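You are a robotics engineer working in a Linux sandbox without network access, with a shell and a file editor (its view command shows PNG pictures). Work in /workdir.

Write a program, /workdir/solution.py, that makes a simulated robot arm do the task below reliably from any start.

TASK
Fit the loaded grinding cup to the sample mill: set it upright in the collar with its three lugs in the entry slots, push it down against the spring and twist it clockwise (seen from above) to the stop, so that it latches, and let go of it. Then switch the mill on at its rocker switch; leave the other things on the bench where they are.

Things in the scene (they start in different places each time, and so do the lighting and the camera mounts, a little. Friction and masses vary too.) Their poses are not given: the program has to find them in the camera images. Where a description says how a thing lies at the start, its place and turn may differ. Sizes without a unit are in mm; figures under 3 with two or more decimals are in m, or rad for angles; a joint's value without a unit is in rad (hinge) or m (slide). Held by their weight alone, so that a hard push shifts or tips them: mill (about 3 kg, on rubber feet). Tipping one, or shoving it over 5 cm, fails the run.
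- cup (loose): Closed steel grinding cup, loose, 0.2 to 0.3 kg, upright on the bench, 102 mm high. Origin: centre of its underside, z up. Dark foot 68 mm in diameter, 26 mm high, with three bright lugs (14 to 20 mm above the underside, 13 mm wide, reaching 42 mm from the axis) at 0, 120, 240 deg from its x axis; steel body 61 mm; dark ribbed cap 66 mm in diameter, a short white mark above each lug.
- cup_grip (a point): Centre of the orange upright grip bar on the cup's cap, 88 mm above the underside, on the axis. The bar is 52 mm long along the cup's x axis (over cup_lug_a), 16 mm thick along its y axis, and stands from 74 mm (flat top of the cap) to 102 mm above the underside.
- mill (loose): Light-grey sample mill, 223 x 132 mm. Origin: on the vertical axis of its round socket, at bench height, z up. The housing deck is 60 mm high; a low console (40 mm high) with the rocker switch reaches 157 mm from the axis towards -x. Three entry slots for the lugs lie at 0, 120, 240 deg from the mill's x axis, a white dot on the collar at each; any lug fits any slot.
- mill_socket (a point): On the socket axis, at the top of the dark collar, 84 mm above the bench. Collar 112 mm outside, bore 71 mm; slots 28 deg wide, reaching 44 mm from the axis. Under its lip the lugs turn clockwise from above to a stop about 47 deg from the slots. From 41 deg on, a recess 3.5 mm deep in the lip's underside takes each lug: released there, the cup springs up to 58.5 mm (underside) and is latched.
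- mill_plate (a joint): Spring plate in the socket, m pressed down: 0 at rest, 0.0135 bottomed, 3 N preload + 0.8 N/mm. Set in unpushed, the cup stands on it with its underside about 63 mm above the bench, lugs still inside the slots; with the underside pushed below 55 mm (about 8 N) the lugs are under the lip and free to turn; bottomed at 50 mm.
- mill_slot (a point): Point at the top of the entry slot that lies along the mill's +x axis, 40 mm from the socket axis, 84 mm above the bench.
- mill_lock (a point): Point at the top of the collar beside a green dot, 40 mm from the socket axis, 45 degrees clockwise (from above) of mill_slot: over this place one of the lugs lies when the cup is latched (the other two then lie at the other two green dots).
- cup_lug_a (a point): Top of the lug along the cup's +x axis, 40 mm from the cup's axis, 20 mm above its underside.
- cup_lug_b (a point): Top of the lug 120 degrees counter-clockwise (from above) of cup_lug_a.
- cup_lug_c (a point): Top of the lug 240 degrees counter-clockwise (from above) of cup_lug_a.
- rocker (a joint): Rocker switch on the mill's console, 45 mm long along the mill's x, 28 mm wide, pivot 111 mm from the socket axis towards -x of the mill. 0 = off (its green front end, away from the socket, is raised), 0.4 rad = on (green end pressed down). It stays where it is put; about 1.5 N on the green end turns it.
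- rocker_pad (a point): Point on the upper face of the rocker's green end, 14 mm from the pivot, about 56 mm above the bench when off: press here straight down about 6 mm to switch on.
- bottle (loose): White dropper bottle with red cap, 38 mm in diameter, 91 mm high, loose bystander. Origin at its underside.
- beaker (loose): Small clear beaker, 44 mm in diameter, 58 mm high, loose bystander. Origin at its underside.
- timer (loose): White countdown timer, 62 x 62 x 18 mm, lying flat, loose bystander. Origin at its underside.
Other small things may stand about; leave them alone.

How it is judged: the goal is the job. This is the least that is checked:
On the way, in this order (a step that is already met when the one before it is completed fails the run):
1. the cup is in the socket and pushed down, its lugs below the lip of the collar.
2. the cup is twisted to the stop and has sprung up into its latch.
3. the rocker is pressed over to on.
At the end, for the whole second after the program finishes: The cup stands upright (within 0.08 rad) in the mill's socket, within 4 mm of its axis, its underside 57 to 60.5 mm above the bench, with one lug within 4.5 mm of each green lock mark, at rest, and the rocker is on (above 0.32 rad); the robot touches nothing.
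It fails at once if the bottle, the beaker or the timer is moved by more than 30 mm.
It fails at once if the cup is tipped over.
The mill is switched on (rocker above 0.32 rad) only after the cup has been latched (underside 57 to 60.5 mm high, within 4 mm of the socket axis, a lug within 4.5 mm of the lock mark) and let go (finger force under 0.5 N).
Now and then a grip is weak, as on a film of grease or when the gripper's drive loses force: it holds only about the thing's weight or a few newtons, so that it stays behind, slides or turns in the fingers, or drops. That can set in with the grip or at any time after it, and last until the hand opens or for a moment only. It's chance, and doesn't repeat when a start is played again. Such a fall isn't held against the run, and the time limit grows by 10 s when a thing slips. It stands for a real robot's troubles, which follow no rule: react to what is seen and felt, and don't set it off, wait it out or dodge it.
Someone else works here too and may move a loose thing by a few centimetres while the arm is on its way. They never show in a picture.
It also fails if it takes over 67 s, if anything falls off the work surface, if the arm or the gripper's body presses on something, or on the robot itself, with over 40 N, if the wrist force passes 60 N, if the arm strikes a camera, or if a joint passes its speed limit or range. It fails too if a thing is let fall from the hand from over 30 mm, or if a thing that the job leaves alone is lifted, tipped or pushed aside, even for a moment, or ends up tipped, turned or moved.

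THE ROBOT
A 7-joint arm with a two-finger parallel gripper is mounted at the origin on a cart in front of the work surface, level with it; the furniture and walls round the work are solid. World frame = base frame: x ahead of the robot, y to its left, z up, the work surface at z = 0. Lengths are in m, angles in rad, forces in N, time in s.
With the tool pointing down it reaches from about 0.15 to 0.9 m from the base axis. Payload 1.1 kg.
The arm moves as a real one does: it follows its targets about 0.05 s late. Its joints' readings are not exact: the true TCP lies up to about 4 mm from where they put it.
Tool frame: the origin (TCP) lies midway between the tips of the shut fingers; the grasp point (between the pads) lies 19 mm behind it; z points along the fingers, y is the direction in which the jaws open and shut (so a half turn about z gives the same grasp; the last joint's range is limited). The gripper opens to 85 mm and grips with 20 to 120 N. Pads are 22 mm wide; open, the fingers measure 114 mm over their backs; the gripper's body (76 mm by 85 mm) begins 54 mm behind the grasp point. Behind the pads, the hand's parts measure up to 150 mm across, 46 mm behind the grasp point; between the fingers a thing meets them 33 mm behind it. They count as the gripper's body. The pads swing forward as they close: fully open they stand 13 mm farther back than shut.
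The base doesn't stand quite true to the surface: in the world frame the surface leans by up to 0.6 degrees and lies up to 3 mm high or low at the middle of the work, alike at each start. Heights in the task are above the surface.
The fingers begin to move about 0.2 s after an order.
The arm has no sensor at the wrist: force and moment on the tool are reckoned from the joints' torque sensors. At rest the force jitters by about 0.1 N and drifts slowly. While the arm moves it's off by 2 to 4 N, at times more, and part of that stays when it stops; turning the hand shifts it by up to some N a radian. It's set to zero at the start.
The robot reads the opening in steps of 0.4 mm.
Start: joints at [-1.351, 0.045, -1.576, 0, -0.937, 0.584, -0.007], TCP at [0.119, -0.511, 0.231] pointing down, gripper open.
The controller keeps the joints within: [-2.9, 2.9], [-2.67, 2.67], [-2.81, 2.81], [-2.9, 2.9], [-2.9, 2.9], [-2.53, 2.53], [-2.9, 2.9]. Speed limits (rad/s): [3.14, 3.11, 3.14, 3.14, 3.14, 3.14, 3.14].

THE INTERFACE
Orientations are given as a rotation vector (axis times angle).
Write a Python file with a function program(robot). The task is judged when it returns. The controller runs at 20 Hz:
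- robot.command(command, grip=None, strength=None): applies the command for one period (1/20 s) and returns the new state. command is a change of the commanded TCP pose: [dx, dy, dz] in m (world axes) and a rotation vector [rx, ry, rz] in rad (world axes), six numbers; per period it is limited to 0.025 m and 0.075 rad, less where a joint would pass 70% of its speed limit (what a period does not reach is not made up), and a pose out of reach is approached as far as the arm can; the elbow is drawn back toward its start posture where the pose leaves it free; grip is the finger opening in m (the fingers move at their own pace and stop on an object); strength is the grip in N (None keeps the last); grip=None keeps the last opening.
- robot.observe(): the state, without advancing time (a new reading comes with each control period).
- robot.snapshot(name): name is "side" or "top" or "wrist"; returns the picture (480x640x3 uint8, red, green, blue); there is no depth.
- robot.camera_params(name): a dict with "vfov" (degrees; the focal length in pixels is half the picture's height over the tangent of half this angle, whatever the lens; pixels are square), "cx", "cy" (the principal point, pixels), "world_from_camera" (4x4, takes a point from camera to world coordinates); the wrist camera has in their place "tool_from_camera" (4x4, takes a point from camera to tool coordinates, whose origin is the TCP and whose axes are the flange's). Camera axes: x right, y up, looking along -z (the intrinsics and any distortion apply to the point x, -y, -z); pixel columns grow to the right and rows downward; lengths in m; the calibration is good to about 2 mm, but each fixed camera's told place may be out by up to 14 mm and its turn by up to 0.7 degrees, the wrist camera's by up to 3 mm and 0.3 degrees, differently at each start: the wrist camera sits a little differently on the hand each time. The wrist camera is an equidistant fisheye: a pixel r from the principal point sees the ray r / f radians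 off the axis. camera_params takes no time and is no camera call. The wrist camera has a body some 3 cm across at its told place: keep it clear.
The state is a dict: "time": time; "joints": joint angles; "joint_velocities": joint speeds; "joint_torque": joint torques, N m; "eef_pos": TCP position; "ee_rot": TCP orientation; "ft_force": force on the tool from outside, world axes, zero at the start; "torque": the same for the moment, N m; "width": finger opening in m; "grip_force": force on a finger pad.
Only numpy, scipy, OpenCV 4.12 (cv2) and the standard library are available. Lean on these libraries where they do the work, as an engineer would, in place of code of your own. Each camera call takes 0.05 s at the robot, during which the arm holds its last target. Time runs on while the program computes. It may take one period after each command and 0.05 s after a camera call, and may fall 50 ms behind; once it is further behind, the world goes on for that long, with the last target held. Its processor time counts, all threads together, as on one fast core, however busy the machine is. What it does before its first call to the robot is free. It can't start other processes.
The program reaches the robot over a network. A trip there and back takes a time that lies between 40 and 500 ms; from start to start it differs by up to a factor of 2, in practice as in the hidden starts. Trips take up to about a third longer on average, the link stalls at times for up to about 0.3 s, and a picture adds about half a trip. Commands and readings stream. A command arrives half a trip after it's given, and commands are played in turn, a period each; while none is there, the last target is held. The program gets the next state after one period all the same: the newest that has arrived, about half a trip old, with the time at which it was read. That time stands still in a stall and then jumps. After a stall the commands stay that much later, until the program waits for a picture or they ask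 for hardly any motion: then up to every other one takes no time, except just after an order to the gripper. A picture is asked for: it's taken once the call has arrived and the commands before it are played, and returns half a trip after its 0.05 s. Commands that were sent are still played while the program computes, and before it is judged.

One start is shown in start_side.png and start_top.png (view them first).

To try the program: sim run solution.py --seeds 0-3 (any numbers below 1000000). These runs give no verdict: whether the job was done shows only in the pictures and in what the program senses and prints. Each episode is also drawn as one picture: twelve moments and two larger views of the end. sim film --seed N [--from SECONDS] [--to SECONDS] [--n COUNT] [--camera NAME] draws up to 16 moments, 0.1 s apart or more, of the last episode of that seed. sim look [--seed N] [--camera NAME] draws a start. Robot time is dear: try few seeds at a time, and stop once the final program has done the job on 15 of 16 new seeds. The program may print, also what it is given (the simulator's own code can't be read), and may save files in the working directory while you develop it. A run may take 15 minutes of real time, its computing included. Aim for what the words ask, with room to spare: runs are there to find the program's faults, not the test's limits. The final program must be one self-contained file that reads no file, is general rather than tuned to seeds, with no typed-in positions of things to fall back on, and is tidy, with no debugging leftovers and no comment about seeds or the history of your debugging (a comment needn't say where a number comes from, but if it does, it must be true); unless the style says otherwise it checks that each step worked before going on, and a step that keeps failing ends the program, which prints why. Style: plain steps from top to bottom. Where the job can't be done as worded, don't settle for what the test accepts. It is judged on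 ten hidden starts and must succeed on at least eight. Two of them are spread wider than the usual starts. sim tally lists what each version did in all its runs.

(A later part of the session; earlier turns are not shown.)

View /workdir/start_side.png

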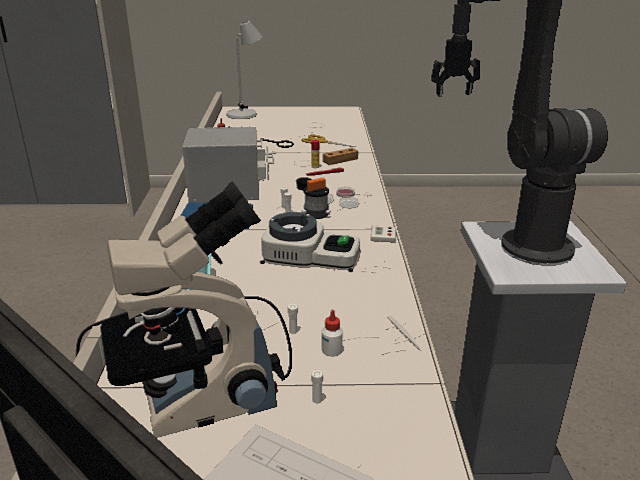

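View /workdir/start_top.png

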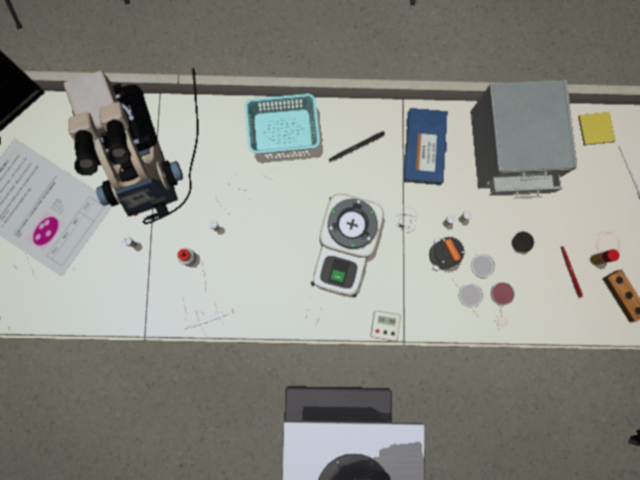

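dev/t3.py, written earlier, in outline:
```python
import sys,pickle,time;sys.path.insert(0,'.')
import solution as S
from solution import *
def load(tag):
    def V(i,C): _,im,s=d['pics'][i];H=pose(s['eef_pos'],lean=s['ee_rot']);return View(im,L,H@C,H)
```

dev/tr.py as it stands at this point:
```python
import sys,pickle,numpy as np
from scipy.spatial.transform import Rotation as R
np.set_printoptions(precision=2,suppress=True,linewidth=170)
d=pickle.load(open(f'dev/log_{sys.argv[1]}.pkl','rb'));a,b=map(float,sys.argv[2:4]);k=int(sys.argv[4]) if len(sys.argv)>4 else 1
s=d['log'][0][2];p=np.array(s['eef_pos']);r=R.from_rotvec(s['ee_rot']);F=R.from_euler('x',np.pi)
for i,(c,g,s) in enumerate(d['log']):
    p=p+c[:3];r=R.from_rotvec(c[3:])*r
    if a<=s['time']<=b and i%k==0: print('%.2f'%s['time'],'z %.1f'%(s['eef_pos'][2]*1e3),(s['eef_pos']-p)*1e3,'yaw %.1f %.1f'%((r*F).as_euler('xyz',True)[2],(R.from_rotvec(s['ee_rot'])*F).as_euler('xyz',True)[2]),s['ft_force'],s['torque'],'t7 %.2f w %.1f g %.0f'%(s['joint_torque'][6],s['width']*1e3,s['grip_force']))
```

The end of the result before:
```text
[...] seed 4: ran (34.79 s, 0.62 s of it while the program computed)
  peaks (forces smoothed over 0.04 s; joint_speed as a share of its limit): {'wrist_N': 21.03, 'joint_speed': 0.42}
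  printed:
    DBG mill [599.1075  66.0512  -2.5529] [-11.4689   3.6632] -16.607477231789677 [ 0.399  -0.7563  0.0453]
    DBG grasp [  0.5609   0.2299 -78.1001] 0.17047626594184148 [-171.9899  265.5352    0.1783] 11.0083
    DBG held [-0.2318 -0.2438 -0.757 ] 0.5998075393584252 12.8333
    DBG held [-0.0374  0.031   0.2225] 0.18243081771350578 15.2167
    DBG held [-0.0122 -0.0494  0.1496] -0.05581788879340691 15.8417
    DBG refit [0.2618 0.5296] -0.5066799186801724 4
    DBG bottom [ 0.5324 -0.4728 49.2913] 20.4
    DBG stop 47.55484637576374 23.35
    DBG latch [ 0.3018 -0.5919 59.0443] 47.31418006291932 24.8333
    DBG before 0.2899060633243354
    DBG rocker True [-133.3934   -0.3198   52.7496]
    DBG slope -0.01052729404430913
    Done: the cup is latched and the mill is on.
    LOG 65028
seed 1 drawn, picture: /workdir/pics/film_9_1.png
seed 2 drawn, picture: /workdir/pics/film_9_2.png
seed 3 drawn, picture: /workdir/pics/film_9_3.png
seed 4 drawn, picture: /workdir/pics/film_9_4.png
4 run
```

```bash
cd /workdir; cat > dev/t4.py <<'E'
from t3 import *
rows=[]
for tag in sys.argv[1:]:
    m,Vs=load(tag);r=[]
    for v in Vs[-2:]:
        g=np.arange(-.03,.03,.06/460);X,Y=np.meshgrid(-.118-g,-g,indexing='ij')
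        uv=v.project(transform(m,np.dstack([X,Y,0*X+.054]))).astype('f4');r.append(cv2.remap(v.image,uv,None,cv2.INTER_CUBIC)[:460,:460])
        print((inverse(m)@v.camera)[:3,3])
    rows.append(np.vstack(r))
cv2.imwrite('m.png',(255*(np.hstack(rows)[...,::-1]/255)**.6).astype('u1'))
E
PYTHONPATH=dev python3 dev/t4.py 26097 55515 99318 65028; python3 dev/tr.py 55515 30 33.5
```

View /workdir/m.png

View /workdir/pics/film_9_2.png

```text
30.01 z 60.1 [-1.28 -1.06 -0.77] yaw -16.5 -16.5 [-0.74 -0.2   0.12] [ 0.01 -0.03 -0.05] t7 0.27 w 0.0 g 0
30.06 z 60.1 [-1.36 -1.11 -0.75] yaw -16.5 -16.5 [-0.82 -0.38  0.02] [ 0.01 -0.02 -0.04] t7 0.24 w 0.0 g 0
30.11 z 60.1 [-1.46 -1.18 -0.76] yaw -16.5 -16.5 [-0.73 -0.41  0.04] [ 0.01 -0.03 -0.03] t7 0.21 w 0.0 g 0
30.16 z 60.1 [-1.54 -1.23 -0.76] yaw -16.5 -16.5 [-0.78 -0.27  0.2 ] [ 0.03 -0.04 -0.03] t7 0.17 w 0.0 g 0
30.21 z 60.1 [-1.62 -1.27 -0.75] yaw -16.5 -16.5 [-0.84 -0.36 -0.07] [-0.01 -0.01 -0.03] t7 0.23 w 0.0 g 0
30.25 z 60.3 [-1.46 -1.2  -0.59] yaw -16.5 -16.5 [-0.91 -0.27  0.33] [-0.   -0.01 -0.06] t7 0.18 w 0.0 g 0
30.31 z 60.6 [-0.99 -0.98 -0.2 ] yaw -16.5 -16.5 [-0.91 -0.67  0.18] [ 0.01 -0.03 -0.06] t7 0.15 w 0.0 g 0
30.36 z 61.0 [-0.51 -0.74  0.56] yaw -16.5 -16.5 [-0.6  -0.27  0.54] [-0.02  0.   -0.03] t7 0.23 w 0.0 g 0
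30.41 z 61.3 [-0.03 -0.5   1.26] yaw -16.5 -16.5 [-0.86 -0.01  0.48] [-0.03 -0.03 -0.06] t7 0.14 w 0.0 g 0
30.46 z 61.4 [ 0.35 -0.33  1.78] yaw -16.5 -16.5 [-0.97 -0.31  0.23] [ 0.02 -0.02 -0.07] t7 0.19 w 0.0 g 0
30.51 z 61.4 [ 0.63 -0.18  2.19] yaw -16.5 -16.5 [-1.05 -0.43  0.09] [ 0.01 -0.02 -0.04] t7 0.16 w 0.0 g 0
30.56 z 61.5 [ 0.94 -0.04  2.61] yaw -16.5 -16.5 [-0.78 -0.49 -0.  ] [ 0.02 -0.05 -0.04] t7 0.21 w 0.0 g 0
30.61 z 61.5 [1.26 0.12 3.03] yaw -16.5 -16.5 [-0.94 -0.39  0.09] [-0.   -0.03 -0.05] t7 0.23 w 0.0 g 0
30.63 z 61.5 [1.55 0.26 3.42] yaw -16.5 -16.5 [-1.21 -0.59  0.11] [ 0.   -0.01 -0.03] t7 0.17 w 0.0 g 0
30.63 z 61.5 [1.78 0.38 3.82] yaw -16.5 -16.5 [-1.21 -0.59  0.11] [ 0.   -0.01 -0.03] t7 0.17 w 0.0 g 0
30.63 z 61.5 [2.02 0.49 4.22] yaw -16.5 -16.5 [-1.21 -0.59  0.11] [ 0.   -0.01 -0.03] t7 0.17 w 0.0 g 0
30.63 z 61.5 [2.25 0.61 4.62] yaw -16.5 -16.5 [-1.21 -0.59  0.11] [ 0.   -0.01 -0.03] t7 0.17 w 0.0 g 0
30.63 z 61.5 [2.49 0.72 5.02] yaw -16.5 -16.5 [-1.21 -0.59  0.11] [ 0.   -0.01 -0.03] t7 0.17 w 0.0 g 0
30.91 z 60.6 [2.98 0.96 4.57] yaw -16.5 -16.5 [-0.19 -0.68  0.29] [ 0.  0. -0.] t7 0.22 w 0.0 g 0
30.96 z 60.1 [2.82 0.9  4.49] yaw -16.5 -16.5 [-0.37 -0.78  0.21] [ 0.04 -0.01 -0.01] t7 0.24 w 0.0 g 0
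31.01 z 59.5 [2.55 0.75 4.25] yaw -16.5 -16.5 [-0.33 -0.96  0.38] [ 0.03 -0.    0.  ] t7 0.21 w 0.0 g 0
31.06 z 58.8 [2.16 0.57 3.92] yaw -16.5 -16.5 [ 0.43 -0.58  0.37] [-0.01  0.03  0.05] t7 0.30 w 0.0 g 0
31.11 z 58.1 [1.71 0.34 3.63] yaw -16.5 -16.5 [ 0.34 -0.69  0.19] [0.01 0.03 0.03] t7 0.22 w 0.0 g 0
31.16 z 57.5 [1.25 0.12 3.42] yaw -16.5 -16.5 [ 0.04 -0.65  0.1 ] [0.02 0.   0.02] t7 0.20 w 0.0 g 0
31.21 z 56.9 [ 0.84 -0.08  3.3 ] yaw -16.5 -16.5 [ 0.26 -0.68  0.66] [ 0.06 -0.08  0.03] t7 0.27 w 0.0 g 0
31.26 z 56.6 [ 0.63 -0.15  3.32] yaw -16.5 -16.5 [-0.11  0.59  1.09] [0.22 0.04 0.01] t7 0.27 w -0.0 g 1
31.31 z 56.2 [ 0.33 -0.26  3.36] yaw -16.5 -16.5 [-0.24  1.54  1.77] [0.32 0.14 0.03] t7 0.29 w -0.0 g 1
31.36 z 55.9 [ 0.02 -0.42  3.44] yaw -16.5 -16.5 [0.07 1.09 1.27] [0.34 0.11 0.06] t7 0.29 w -0.0 g 1
31.41 z 55.5 [-0.3  -0.54  3.49] yaw -16.5 -16.5 [-0.    1.78  1.53] [0.3  0.14 0.05] t7 0.28 w -0.0 g 1
31.46 z 55.1 [-0.63 -0.7   3.47] yaw -16.5 -16.5 [-0.2   1.74  1.56] [0.32 0.19 0.06] t7 0.31 w -0.0 g 1
31.51 z 54.6 [-1.01 -0.86  3.37] yaw -16.5 -16.5 [-0.41  1.77  1.36] [0.37 0.25 0.07] t7 0.37 w -0.0 g 1
31.56 z 54.1 [-1.37 -1.02  3.23] yaw -16.5 -16.5 [-0.97  1.96  1.02] [0.33 0.26 0.02] t7 0.24 w -0.0 g 1
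31.61 z 53.5 [-1.69 -1.18  3.11] yaw -16.5 -16.5 [-1.07  1.6   0.99] [0.25 0.32 0.03] t7 0.26 w -0.0 g 1
31.66 z 53.0 [-1.97 -1.3   2.99] yaw -16.5 -16.5 [-1.33  1.27  1.9 ] [0.13 0.36 0.  ] t7 0.31 w -0.0 g 1
31.71 z 52.5 [-2.23 -1.43  2.85] yaw -16.5 -16.5 [-1.3   0.97  1.62] [0.08 0.37 0.02] t7 0.29 w -0.0 g 1
31.76 z 52.0 [-2.39 -1.51  2.72] yaw -16.5 -16.5 [-1.37  0.63  1.47] [-0.03  0.3  -0.  ] t7 0.27 w 0.0 g 1
31.81 z 51.4 [-2.53 -1.56  2.56] yaw -16.5 -16.5 [-0.84  0.86  1.27] [-0.05  0.33  0.02] t7 0.28 w 0.0 g 1
31.86 z 50.8 [-2.63 -1.59  2.41] yaw -16.5 -16.5 [-1.    1.28  1.1 ] [-0.07  0.3  -0.01] t7 0.25 w 0.0 g 1
31.91 z 50.3 [-2.81 -1.64  2.22] yaw -16.5 -16.5 [-1.88  1.48  1.58] [ 0.02  0.38 -0.02] t7 0.26 w 0.0 g 1
31.96 z 49.7 [-3.08 -1.75  2.04] yaw -16.5 -16.5 [-2.4   1.87  1.6 ] [ 0.17  0.42 -0.04] t7 0.14 w -0.0 g 1
32.01 z 49.1 [-3.33 -1.83  1.84] yaw -16.5 -16.5 [-3.13  1.83  1.56] [ 0.14  0.48 -0.06] t7 0.15 w -0.0 g 1
32.06 z 48.5 [-3.54 -1.91  1.7 ] yaw -16.5 -16.5 [-3.98  2.22  5.89] [ 0.14  0.67 -0.05] t7 0.13 w -0.0 g 4
32.11 z 48.3 [-3.71 -1.95  1.89] yaw -16.5 -16.5 [-6.53  1.13 11.98] [ 0.07  1.12 -0.04] t7 0.13 w -0.0 g 7
32.16 z 48.2 [-3.6  -1.91 -1.59] yaw -16.5 -16.5 [-9.34  0.5  14.95] [-0.1   1.64 -0.06] t7 0.17 w 0.0 g 8
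32.21 z 48.1 [-3.55 -1.89 -2.56] yaw -16.5 -16.5 [-11.78  -0.1   19.07] [-0.23  2.04 -0.07] t7 0.11 w 0.0 g 10
32.26 z 48.0 [-3.52 -1.88 -5.17] yaw -16.5 -16.5 [-12.79  -0.03  21.68] [-0.25  2.21 -0.09] t7 0.11 w 0.0 g 12
32.31 z 48.0 [-3.44 -1.88 -9.26] yaw -16.5 -16.5 [-13.71  -0.46  24.26] [-0.29  2.44 -0.06] t7 0.11 w 0.0 g 13
32.36 z 47.9 [ -3.36  -1.87 -14.72] yaw -16.5 -16.5 [-14.86  -0.73  27.16] [-0.38  2.65 -0.09] t7 0.10 w 0.0 g 15
32.41 z 48.0 [ -3.29  -1.89 -21.13] yaw -16.5 -16.5 [-15.25  -1.14  24.09] [-0.34  2.62 -0.09] t7 0.14 w 0.0 g 13
32.46 z 48.3 [ -3.23  -1.94 -27.99] yaw -16.5 -16.5 [-12.8   -0.49  14.14] [-0.28  2.12 -0.13] t7 0.00 w 0.0 g 8
32.48 z 48.3 [ -3.14  -1.96 -35.51] yaw -16.5 -16.5 [-12.34  -0.47  12.8 ] [-0.22  2.03 -0.13] t7 0.03 w 0.0 g 7
32.48 z 48.3 [ -3.06  -1.98 -43.07] yaw -16.5 -16.5 [-12.34  -0.47  12.8 ] [-0.22  2.03 -0.13] t7 0.03 w 0.0 g 7
32.61 z 51.7 [ -0.84  -1.2  -46.85] yaw -16.5 -16.5 [-0.76 -0.53 -2.02] [ 0.11 -0.11 -0.07] t7 0.03 w 0.0 g 0
32.66 z 56.9 [ -0.23  -1.02 -48.09] yaw -16.5 -16.5 [ 0.43  0.15 -2.3 ] [ 0.13 -0.04  0.01] t7 0.17 w 0.0 g 0
32.71 z 64.2 [ -0.29  -1.13 -46.26] yaw -16.5 -16.5 [-0.54  0.76 -0.66] [-0.02 -0.01 -0.06] t7 0.02 w 0.0 g 0
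32.76 z 72.6 [  0.13  -0.97 -41.83] yaw -16.5 -16.5 [-0.94  0.35 -0.41] [ 0.02 -0.03 -0.08] t7 -0.08 w 0.0 g 0
32.81 z 81.6 [  0.72  -0.73 -35.35] yaw -16.5 -16.5 [ 0.52 -0.15 -1.22] [ 0.1  -0.01  0.04] t7 -0.02 w 0.0 g 0
32.86 z 90.5 [  1.18  -0.52 -27.33] yaw -16.5 -16.5 [0.41 1.5  0.13] [-0.03  0.01 -0.  ] t7 -0.07 w 0.0 g 0
32.91 z 98.7 [  1.69   0.46 -19.31] yaw -16.5 -16.5 [-0.17  0.1   0.13] [ 0.01 -0.02 -0.03] t7 -0.15 w 0.0 g 0
32.96 z 105.9 [  2.65   3.19 -12.59] yaw -16.5 -16.5 [-0.66  0.47  0.04] [-0.   -0.04 -0.05] t7 -0.24 w 0.0 g 0
33.01 z 111.8 [ 3.97  7.52 -7.54] yaw -16.5 -16.5 [-0.02  0.    0.07] [ 0.03 -0.01 -0.02] t7 -0.18 w 0.0 g 0
33.06 z 116.1 [ 5.7  13.37 -4.29] yaw -16.5 -16.5 [ 0.12 -0.02  1.88] [-0.09  0.03  0.01] t7 -0.25 w 0.0 g 0
33.11 z 118.8 [ 7.78 20.5  -2.98] yaw -16.5 -16.5 [-0.5  -0.23  0.81] [ 0.04  0.   -0.03] t7 -0.19 w 0.0 g 0
33.16 z 119.7 [10.07 28.71 -3.63] yaw -16.5 -16.5 [-0.8  -0.23 -0.06] [ 0.07 -0.07 -0.06] t7 -0.32 w 0.0 g 0
33.21 z 120.0 [12.5  37.49 -5.07] yaw -16.5 -16.4 [-1.03  0.08 -0.99] [ 0.08 -0.03 -0.05] t7 -0.27 w 0.0 g 0
33.26 z 120.8 [15.22 45.48 -6.05] yaw -16.5 -16.4 [-0.64  0.27 -0.14] [ 0.12 -0.07 -0.05] t7 -0.33 w 0.0 g 0
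33.31 z 121.6 [16.79 51.25 -7.1 ] yaw -16.5 -16.3 [-0.02  0.86 -0.06] [ 0.07 -0.06 -0.02] t7 -0.25 w 0.0 g 0
33.36 z 122.3 [17.09 54.57 -8.18] yaw -16.5 -16.3 [-0.61  1.23 -0.34] [ 0.04 -0.02 -0.05] t7 -0.35 w 0.0 g 0
33.41 z 123.3 [17.16 56.01 -8.96] yaw -16.5 -16.3 [-0.37  1.04 -2.47] [ 0.18 -0.08 -0.05] t7 -0.26 w 0.0 g 0
33.46 z 124.6 [16.95 55.58 -9.22] yaw -16.5 -16.4 [-0.23  0.73 -1.15] [ 0.09 -0.04 -0.02] t7 -0.25 w 0.0 g 0
Traceback (most recent call last):
  File "/workdir/dev/t4.py", line 1, in <module>
    from t3 import *
  File "/workdir/dev/t3.py", line 2, in <module>
    import solution as S
  File "/workdir/solution.py", line 8, in <module>
    import cv2
ModuleNotFoundError: No module named 'cv2'
```

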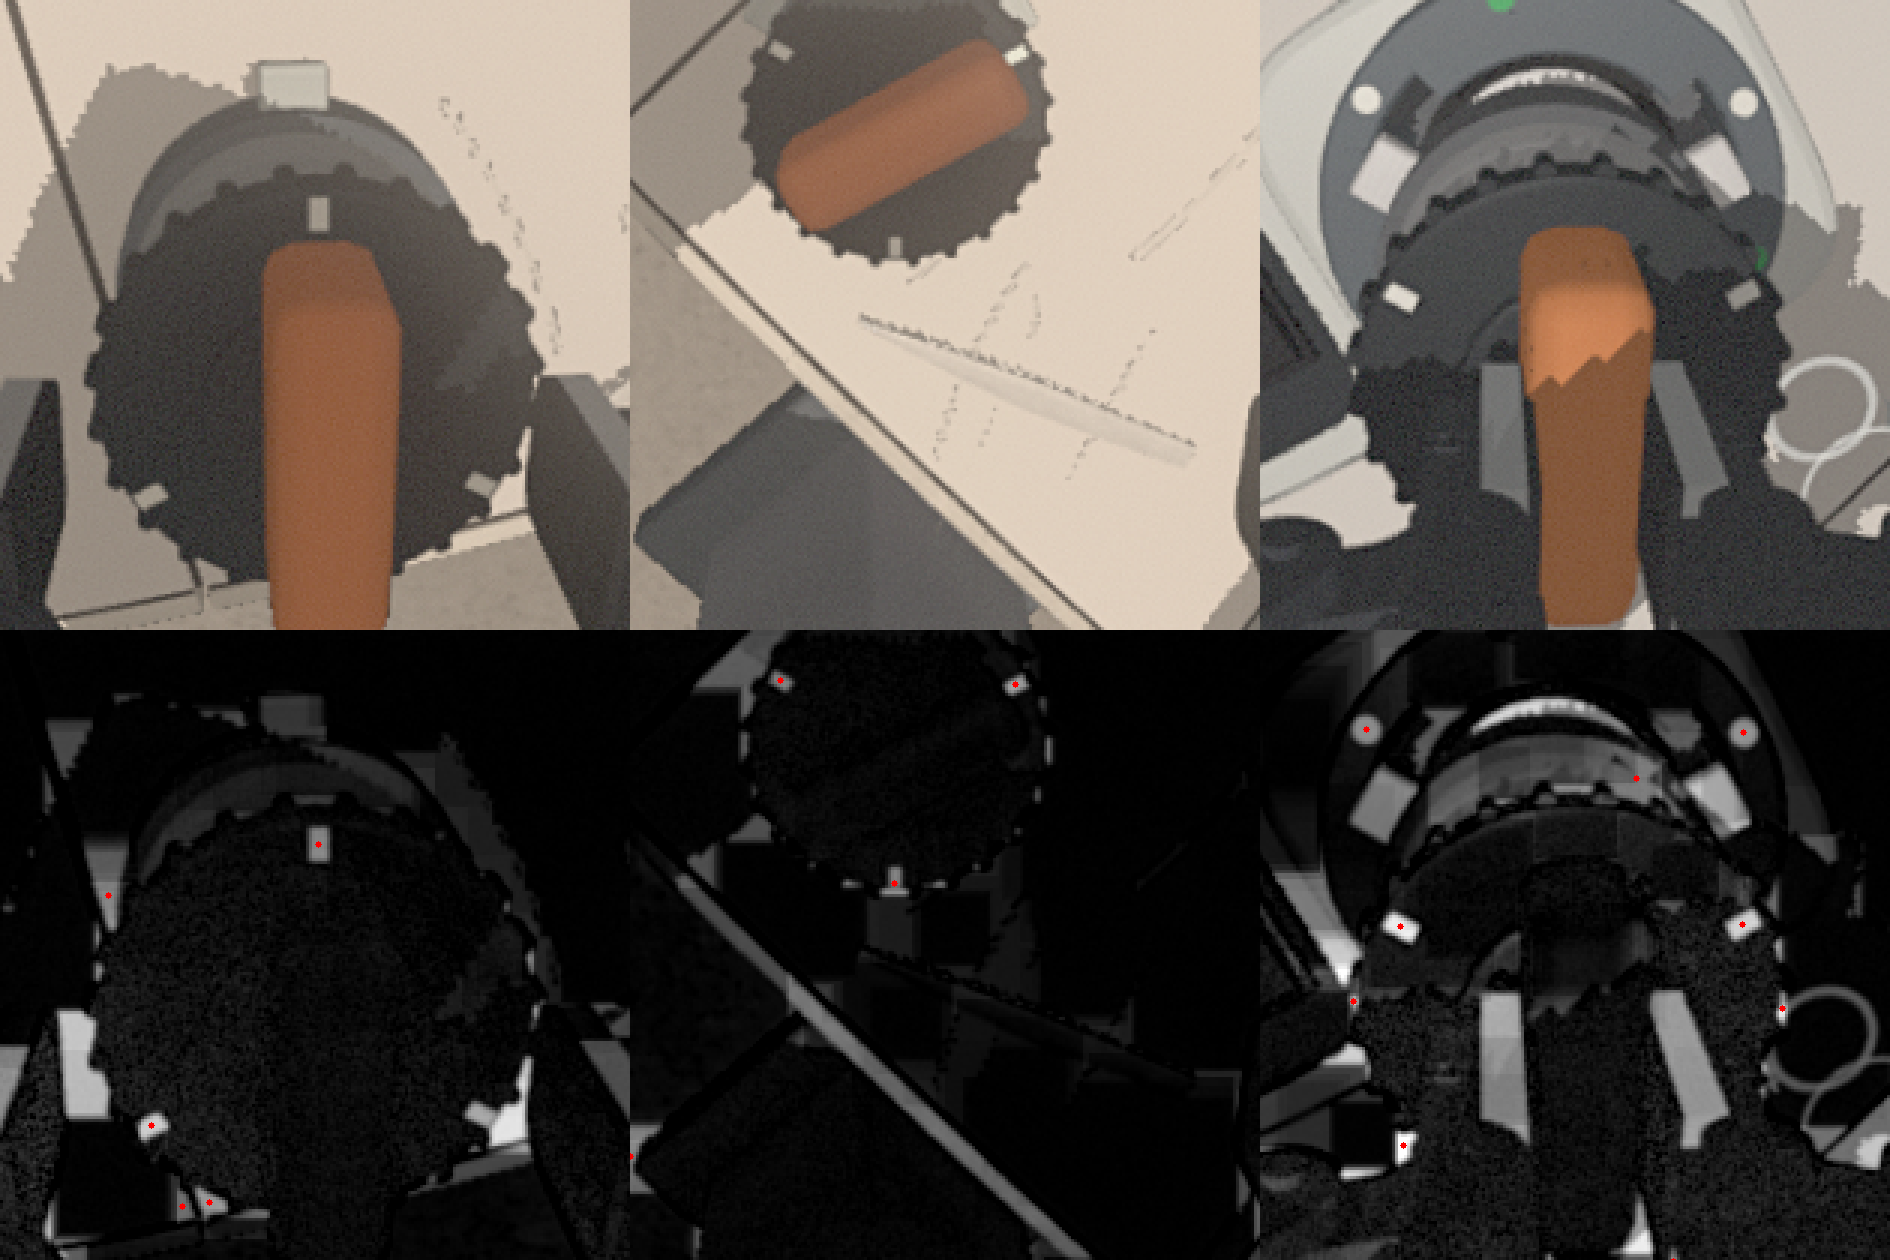

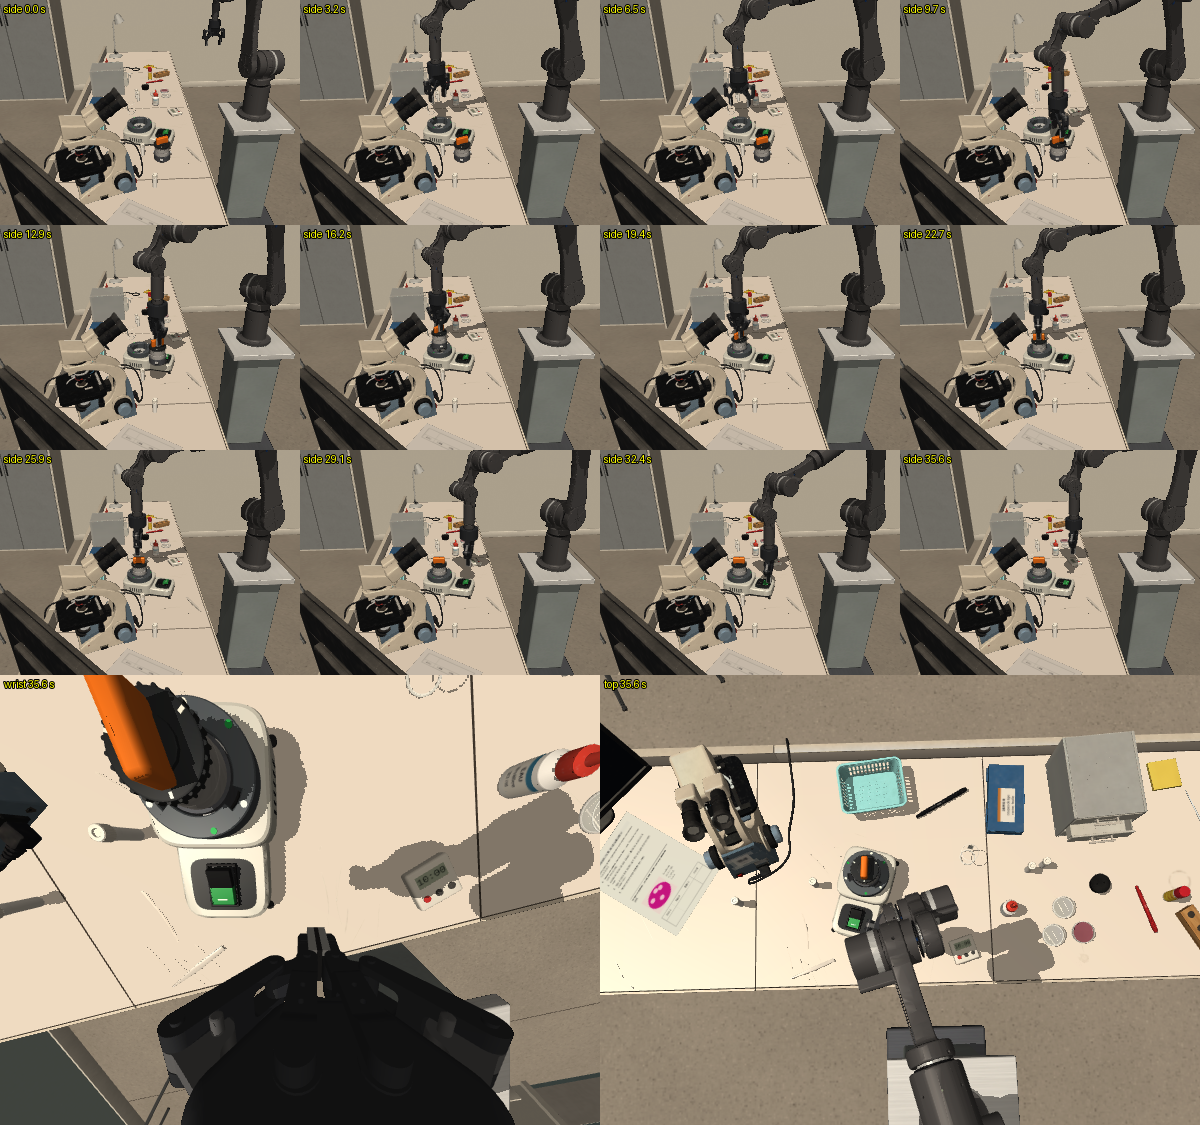

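```bash
cd /workdir; python3 dev/t4.py 26097 55515 99318 65028; python3 dev/tr.py 55515 15.2 18.4
```

View /workdir/m.png

```text
26097 0.05s [508.1  205.5   -0.95] [-10.62   4.1  999.94] cam [0.78 1.98 0.54] [-1.68 -1.89 -1.49]
[-0.06 -0.1   0.28]
[-0.06 -0.1   0.28]
55515 0.05s [602.66 198.03  -0.66] [-10.99   2.47 999.94] cam [-1.44  2.7   0.8 ] [-0.97  0.12  0.21]
[-0.06 -0.1   0.28]
[-0.06 -0.1   0.28]
99318 0.06s [540.84  99.86   0.23] [ -8.81   2.87 999.96] cam [-0.95  0.87  0.2 ] [-2.31 -0.82  0.1 ]
[-0.06 -0.1   0.28]
[-0.06 -0.1   0.28]
65028 0.05s [599.11  66.05  -2.55] [-11.47   3.66 999.93] cam [-0.76  0.4   0.07] [-1.99 -0.07  0.12]
[-0.06 -0.1   0.28]
[-0.06 -0.1   0.28]
15.21 z 169.2 [-0.54 -0.37  0.3 ] yaw 43.7 43.8 [-2.5   0.73 -3.04] [-0.06 -0.09 -0.11] t7 -0.32 w 14.7 g 80
15.26 z 168.8 [-0.59 -0.47 -0.14] yaw 43.7 43.8 [-1.96  0.65 -2.36] [-0.06 -0.04 -0.07] t7 -0.28 w 14.7 g 80
15.68 z 168.8 [-0.24 -0.23 -0.05] yaw 44.0 43.7 [-1.59  1.22 -1.71] [-0.1  -0.1  -0.05] t7 -0.27 w 14.7 g 80
15.72 z 168.8 [-0.46 -0.15 -0.02] yaw 44.2 43.8 [-1.82  1.1  -1.73] [-0.08 -0.09 -0.06] t7 -0.32 w 14.7 g 80
15.78 z 168.8 [-0.41 -0.27 -0.02] yaw 44.2 44.0 [-1.9   1.55 -1.79] [-0.1  -0.11 -0.05] t7 -0.26 w 14.7 g 80
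15.83 z 168.8 [-0.38 -0.38 -0.02] yaw 44.2 44.1 [-1.94  1.87 -2.06] [-0.1  -0.1  -0.03] t7 -0.27 w 14.7 g 80
15.88 z 168.8 [-0.35 -0.45 -0.02] yaw 44.2 44.2 [-2.02  2.06 -2.01] [-0.14 -0.1  -0.03] t7 -0.28 w 14.7 g 80
15.93 z 168.8 [-0.39 -0.33  0.  ] yaw 44.2 44.2 [-2.16  2.22 -1.72] [-0.12 -0.13 -0.04] t7 -0.27 w 14.7 g 80
15.98 z 168.8 [-0.5  -0.25  0.02] yaw 44.2 44.2 [-2.07  2.2  -1.73] [-0.15 -0.13 -0.02] t7 -0.28 w 14.7 g 80
16.03 z 168.8 [-0.6  -0.18  0.02] yaw 44.2 44.2 [-2.31  2.22 -1.5 ] [-0.13 -0.13 -0.03] t7 -0.24 w 14.7 g 80
16.08 z 168.9 [-0.67 -0.2   0.03] yaw 44.2 44.2 [-2.28  2.18 -1.59] [-0.12 -0.14 -0.03] t7 -0.26 w 14.7 g 80
16.13 z 168.9 [-0.71 -0.28  0.04] yaw 44.2 44.2 [-2.21  2.11 -1.75] [-0.14 -0.12 -0.04] t7 -0.30 w 14.7 g 80
16.18 z 168.8 [-0.76 -0.36  0.03] yaw 44.2 44.2 [-1.89  2.09 -1.58] [-0.15 -0.11 -0.01] t7 -0.19 w 14.7 g 80
16.23 z 168.9 [-0.78 -0.44  0.04] yaw 44.2 44.2 [-1.7   1.86 -1.58] [-0.13 -0.11 -0.01] t7 -0.27 w 14.7 g 80
16.28 z 168.9 [-0.82 -0.5   0.03] yaw 44.2 44.2 [-1.6   1.88 -1.95] [-0.12 -0.1  -0.02] t7 -0.24 w 14.7 g 80
16.33 z 168.9 [-0.86 -0.55  0.04] yaw 44.2 44.2 [-1.79  2.09 -1.77] [-0.11 -0.11 -0.  ] t7 -0.23 w 14.7 g 80
16.38 z 168.9 [-0.89 -0.59  0.07] yaw 44.2 44.2 [-1.86  1.97 -1.81] [-0.11 -0.1  -0.02] t7 -0.23 w 14.7 g 80
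16.43 z 169.0 [-0.87 -0.6   0.14] yaw 44.2 44.2 [-1.67  2.18 -2.  ] [-0.12 -0.08  0.01] t7 -0.16 w 14.7 g 80
16.48 z 169.3 [-0.67 -0.53  1.03] yaw 44.2 44.2 [-1.32  1.82 -1.64] [-0.11 -0.08  0.01] t7 -0.26 w 14.7 g 80
16.53 z 169.6 [-0.35 -0.41  1.97] yaw 44.2 44.2 [-1.3   1.69 -1.9 ] [-0.09 -0.05  0.01] t7 -0.24 w 14.7 g 80
16.58 z 169.7 [ 0.   -0.28  2.64] yaw 44.2 44.2 [-1.38  2.17 -1.47] [-0.14 -0.1  -0.  ] t7 -0.20 w 14.7 g 80
16.63 z 169.4 [ 0.2  -0.21  2.96] yaw 44.2 44.2 [-1.66  1.98 -1.63] [-0.13 -0.09 -0.01] t7 -0.27 w 14.7 g 80
16.68 z 169.0 [ 0.37 -0.15  3.15] yaw 44.2 44.2 [-1.33  1.57 -2.14] [-0.09 -0.08  0.01] t7 -0.22 w 14.7 g 80
16.73 z 168.7 [ 0.54 -0.08  3.46] yaw 44.2 44.2 [-1.32  1.39 -2.2 ] [-0.08 -0.05 -0.01] t7 -0.25 w 14.7 g 80
16.78 z 168.3 [0.97 0.09 3.72] yaw 44.2 44.2 [-1.62  0.85 -2.24] [-0.06 -0.08 -0.04] t7 -0.34 w 14.7 g 80
16.79 z 168.3 [1.23 0.18 4.3 ] yaw 44.2 44.2 [-1.36  0.89 -2.35] [-0.04 -0.05 -0.05] t7 -0.34 w 14.7 g 80
16.79 z 168.3 [1.42 0.25 4.9 ] yaw 44.2 44.2 [-1.36  0.89 -2.35] [-0.04 -0.05 -0.05] t7 -0.34 w 14.7 g 80
16.79 z 168.3 [1.61 0.33 5.5 ] yaw 44.2 44.2 [-1.36  0.89 -2.35] [-0.04 -0.05 -0.05] t7 -0.34 w 14.7 g 80
16.98 z 167.0 [2.07 0.49 4.22] yaw 44.2 44.2 [-1.2   0.53 -2.56] [-0.02 -0.04 -0.03] t7 -0.31 w 14.7 g 80
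17.03 z 166.6 [2.02 0.49 4.35] yaw 44.2 44.2 [-1.12  0.44 -3.16] [ 0.02 -0.01 -0.04] t7 -0.24 w 14.7 g 80
17.08 z 165.8 [1.86 0.44 4.16] yaw 44.2 44.2 [-1.17  0.74 -2.52] [-0.02 -0.03 -0.03] t7 -0.32 w 14.7 g 80
17.13 z 164.8 [1.56 0.32 3.81] yaw 44.2 44.2 [-1.22  0.51 -3.07] [ 0.   -0.02 -0.05] t7 -0.28 w 14.7 g 80
17.18 z 164.0 [1.11 0.09 3.54] yaw 44.2 44.2 [-1.75  0.61 -3.32] [ 0.02 -0.01 -0.06] t7 -0.33 w 14.7 g 80
17.23 z 163.3 [ 0.68 -0.09  3.51] yaw 44.2 44.2 [-1.45  0.88 -3.17] [-0.02 -0.02 -0.04] t7 -0.32 w 14.7 g 80
17.28 z 162.7 [ 0.32 -0.25  3.44] yaw 44.2 44.2 [-1.23  0.59 -3.18] [ 0.01  0.   -0.03] t7 -0.26 w 14.7 g 80
17.32 z 162.1 [ 0.04 -0.39  3.47] yaw 44.2 44.2 [-1.43  0.89 -3.02] [ 0.01 -0.02 -0.03] t7 -0.29 w 14.7 g 80
17.38 z 161.4 [-0.32 -0.52  3.37] yaw 44.2 44.2 [-1.6   0.81 -2.98] [-0.01 -0.04 -0.05] t7 -0.37 w 14.7 g 80
17.43 z 160.9 [-0.61 -0.61  3.49] yaw 44.2 44.2 [-1.48  0.58 -3.53] [ 0.04  0.01 -0.05] t7 -0.25 w 14.7 g 80
17.48 z 160.5 [-0.73 -0.68  3.72] yaw 44.2 44.2 [-1.13  0.61 -3.91] [ 0.06  0.05 -0.05] t7 -0.26 w 14.7 g 80
17.53 z 160.1 [-0.74 -0.68  3.84] yaw 44.2 44.2 [-0.95  0.76 -3.63] [ 0.04  0.02 -0.03] t7 -0.25 w 14.7 g 80
17.58 z 159.5 [-0.71 -0.71  3.85] yaw 44.2 44.2 [-1.18  0.25 -3.42] [ 0.06  0.02 -0.07] t7 -0.25 w 14.7 g 80
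17.63 z 158.8 [-0.67 -0.72  3.79] yaw 44.2 44.2 [-0.93  0.27 -3.45] [ 0.03  0.02 -0.04] t7 -0.17 w 14.7 g 80
17.68 z 158.1 [-0.62 -0.7   3.7 ] yaw 44.2 44.2 [-0.91  0.54 -3.49] [ 0.03  0.02 -0.03] t7 -0.27 w 14.7 g 80
17.73 z 157.5 [-0.49 -0.66  3.64] yaw 44.2 44.2 [-1.02  0.72 -3.22] [ 0.08  0.02 -0.04] t7 -0.23 w 14.7 g 80
17.78 z 156.8 [-0.36 -0.62  3.13] yaw 44.2 44.2 [-1.57  0.91 -2.85] [ 0.07 -0.02 -0.06] t7 -0.12 w 14.7 g 80
17.83 z 156.1 [-0.23 -0.58  3.12] yaw 44.2 44.2 [-1.31  0.73 -2.85] [ 0.08 -0.03 -0.06] t7 -0.13 w 14.7 g 80
17.88 z 155.5 [-0.12 -0.54  3.16] yaw 44.2 44.2 [-1.51  0.77 -2.97] [ 0.06 -0.02 -0.06] t7 -0.19 w 14.7 g 80
17.93 z 154.9 [-0.04 -0.51  3.18] yaw 44.2 44.2 [-1.62  0.63 -3.09] [ 0.08  0.03 -0.08] t7 -0.11 w 14.7 g 80
17.98 z 154.2 [ 0.07 -0.47  3.17] yaw 44.2 44.2 [-1.32  1.07 -2.66] [ 0.04 -0.   -0.03] t7 -0.12 w 14.7 g 80
18.03 z 153.5 [ 0.12 -0.45  3.1 ] yaw 44.2 44.2 [-0.78  0.28 -2.5 ] [ 0.06 -0.   -0.03] t7 -0.08 w 14.7 g 80
18.07 z 153.0 [ 0.08 -0.45  3.18] yaw 44.2 44.2 [-0.89  0.61 -2.18] [ 0.02 -0.03 -0.02] t7 -0.00 w 14.7 g 80
18.13 z 152.2 [ 0.03 -0.47  3.04] yaw 44.2 44.2 [-0.86  0.92 -2.17] [-0.01 -0.02 -0.02] t7 -0.07 w 14.7 g 80
18.18 z 151.5 [ 0.03 -0.48  3.06] yaw 44.2 44.2 [-0.69  1.17 -1.77] [-0.07 -0.05  0.01] t7 -0.02 w 14.7 g 80
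18.23 z 150.9 [ 0.03 -0.47  3.07] yaw 44.2 44.2 [-0.42  1.2  -1.25] [-0.11 -0.07  0.02] t7 0.07 w 14.7 g 80
18.28 z 150.3 [ 0.04 -0.45  3.09] yaw 44.2 44.2 [-0.34  1.43 -1.13] [-0.13 -0.08  0.03] t7 0.08 w 14.7 g 80
18.33 z 149.6 [ 0.05 -0.46  3.09] yaw 44.2 44.2 [-0.56  1.58 -1.35] [-0.12 -0.08  0.04] t7 0.13 w 14.7 g 80
18.38 z 149.0 [ 0.04 -0.45  3.09] yaw 44.2 44.2 [-0.57  1.74 -0.92] [-0.16 -0.1   0.05] t7 0.20 w 14.7 g 80
```

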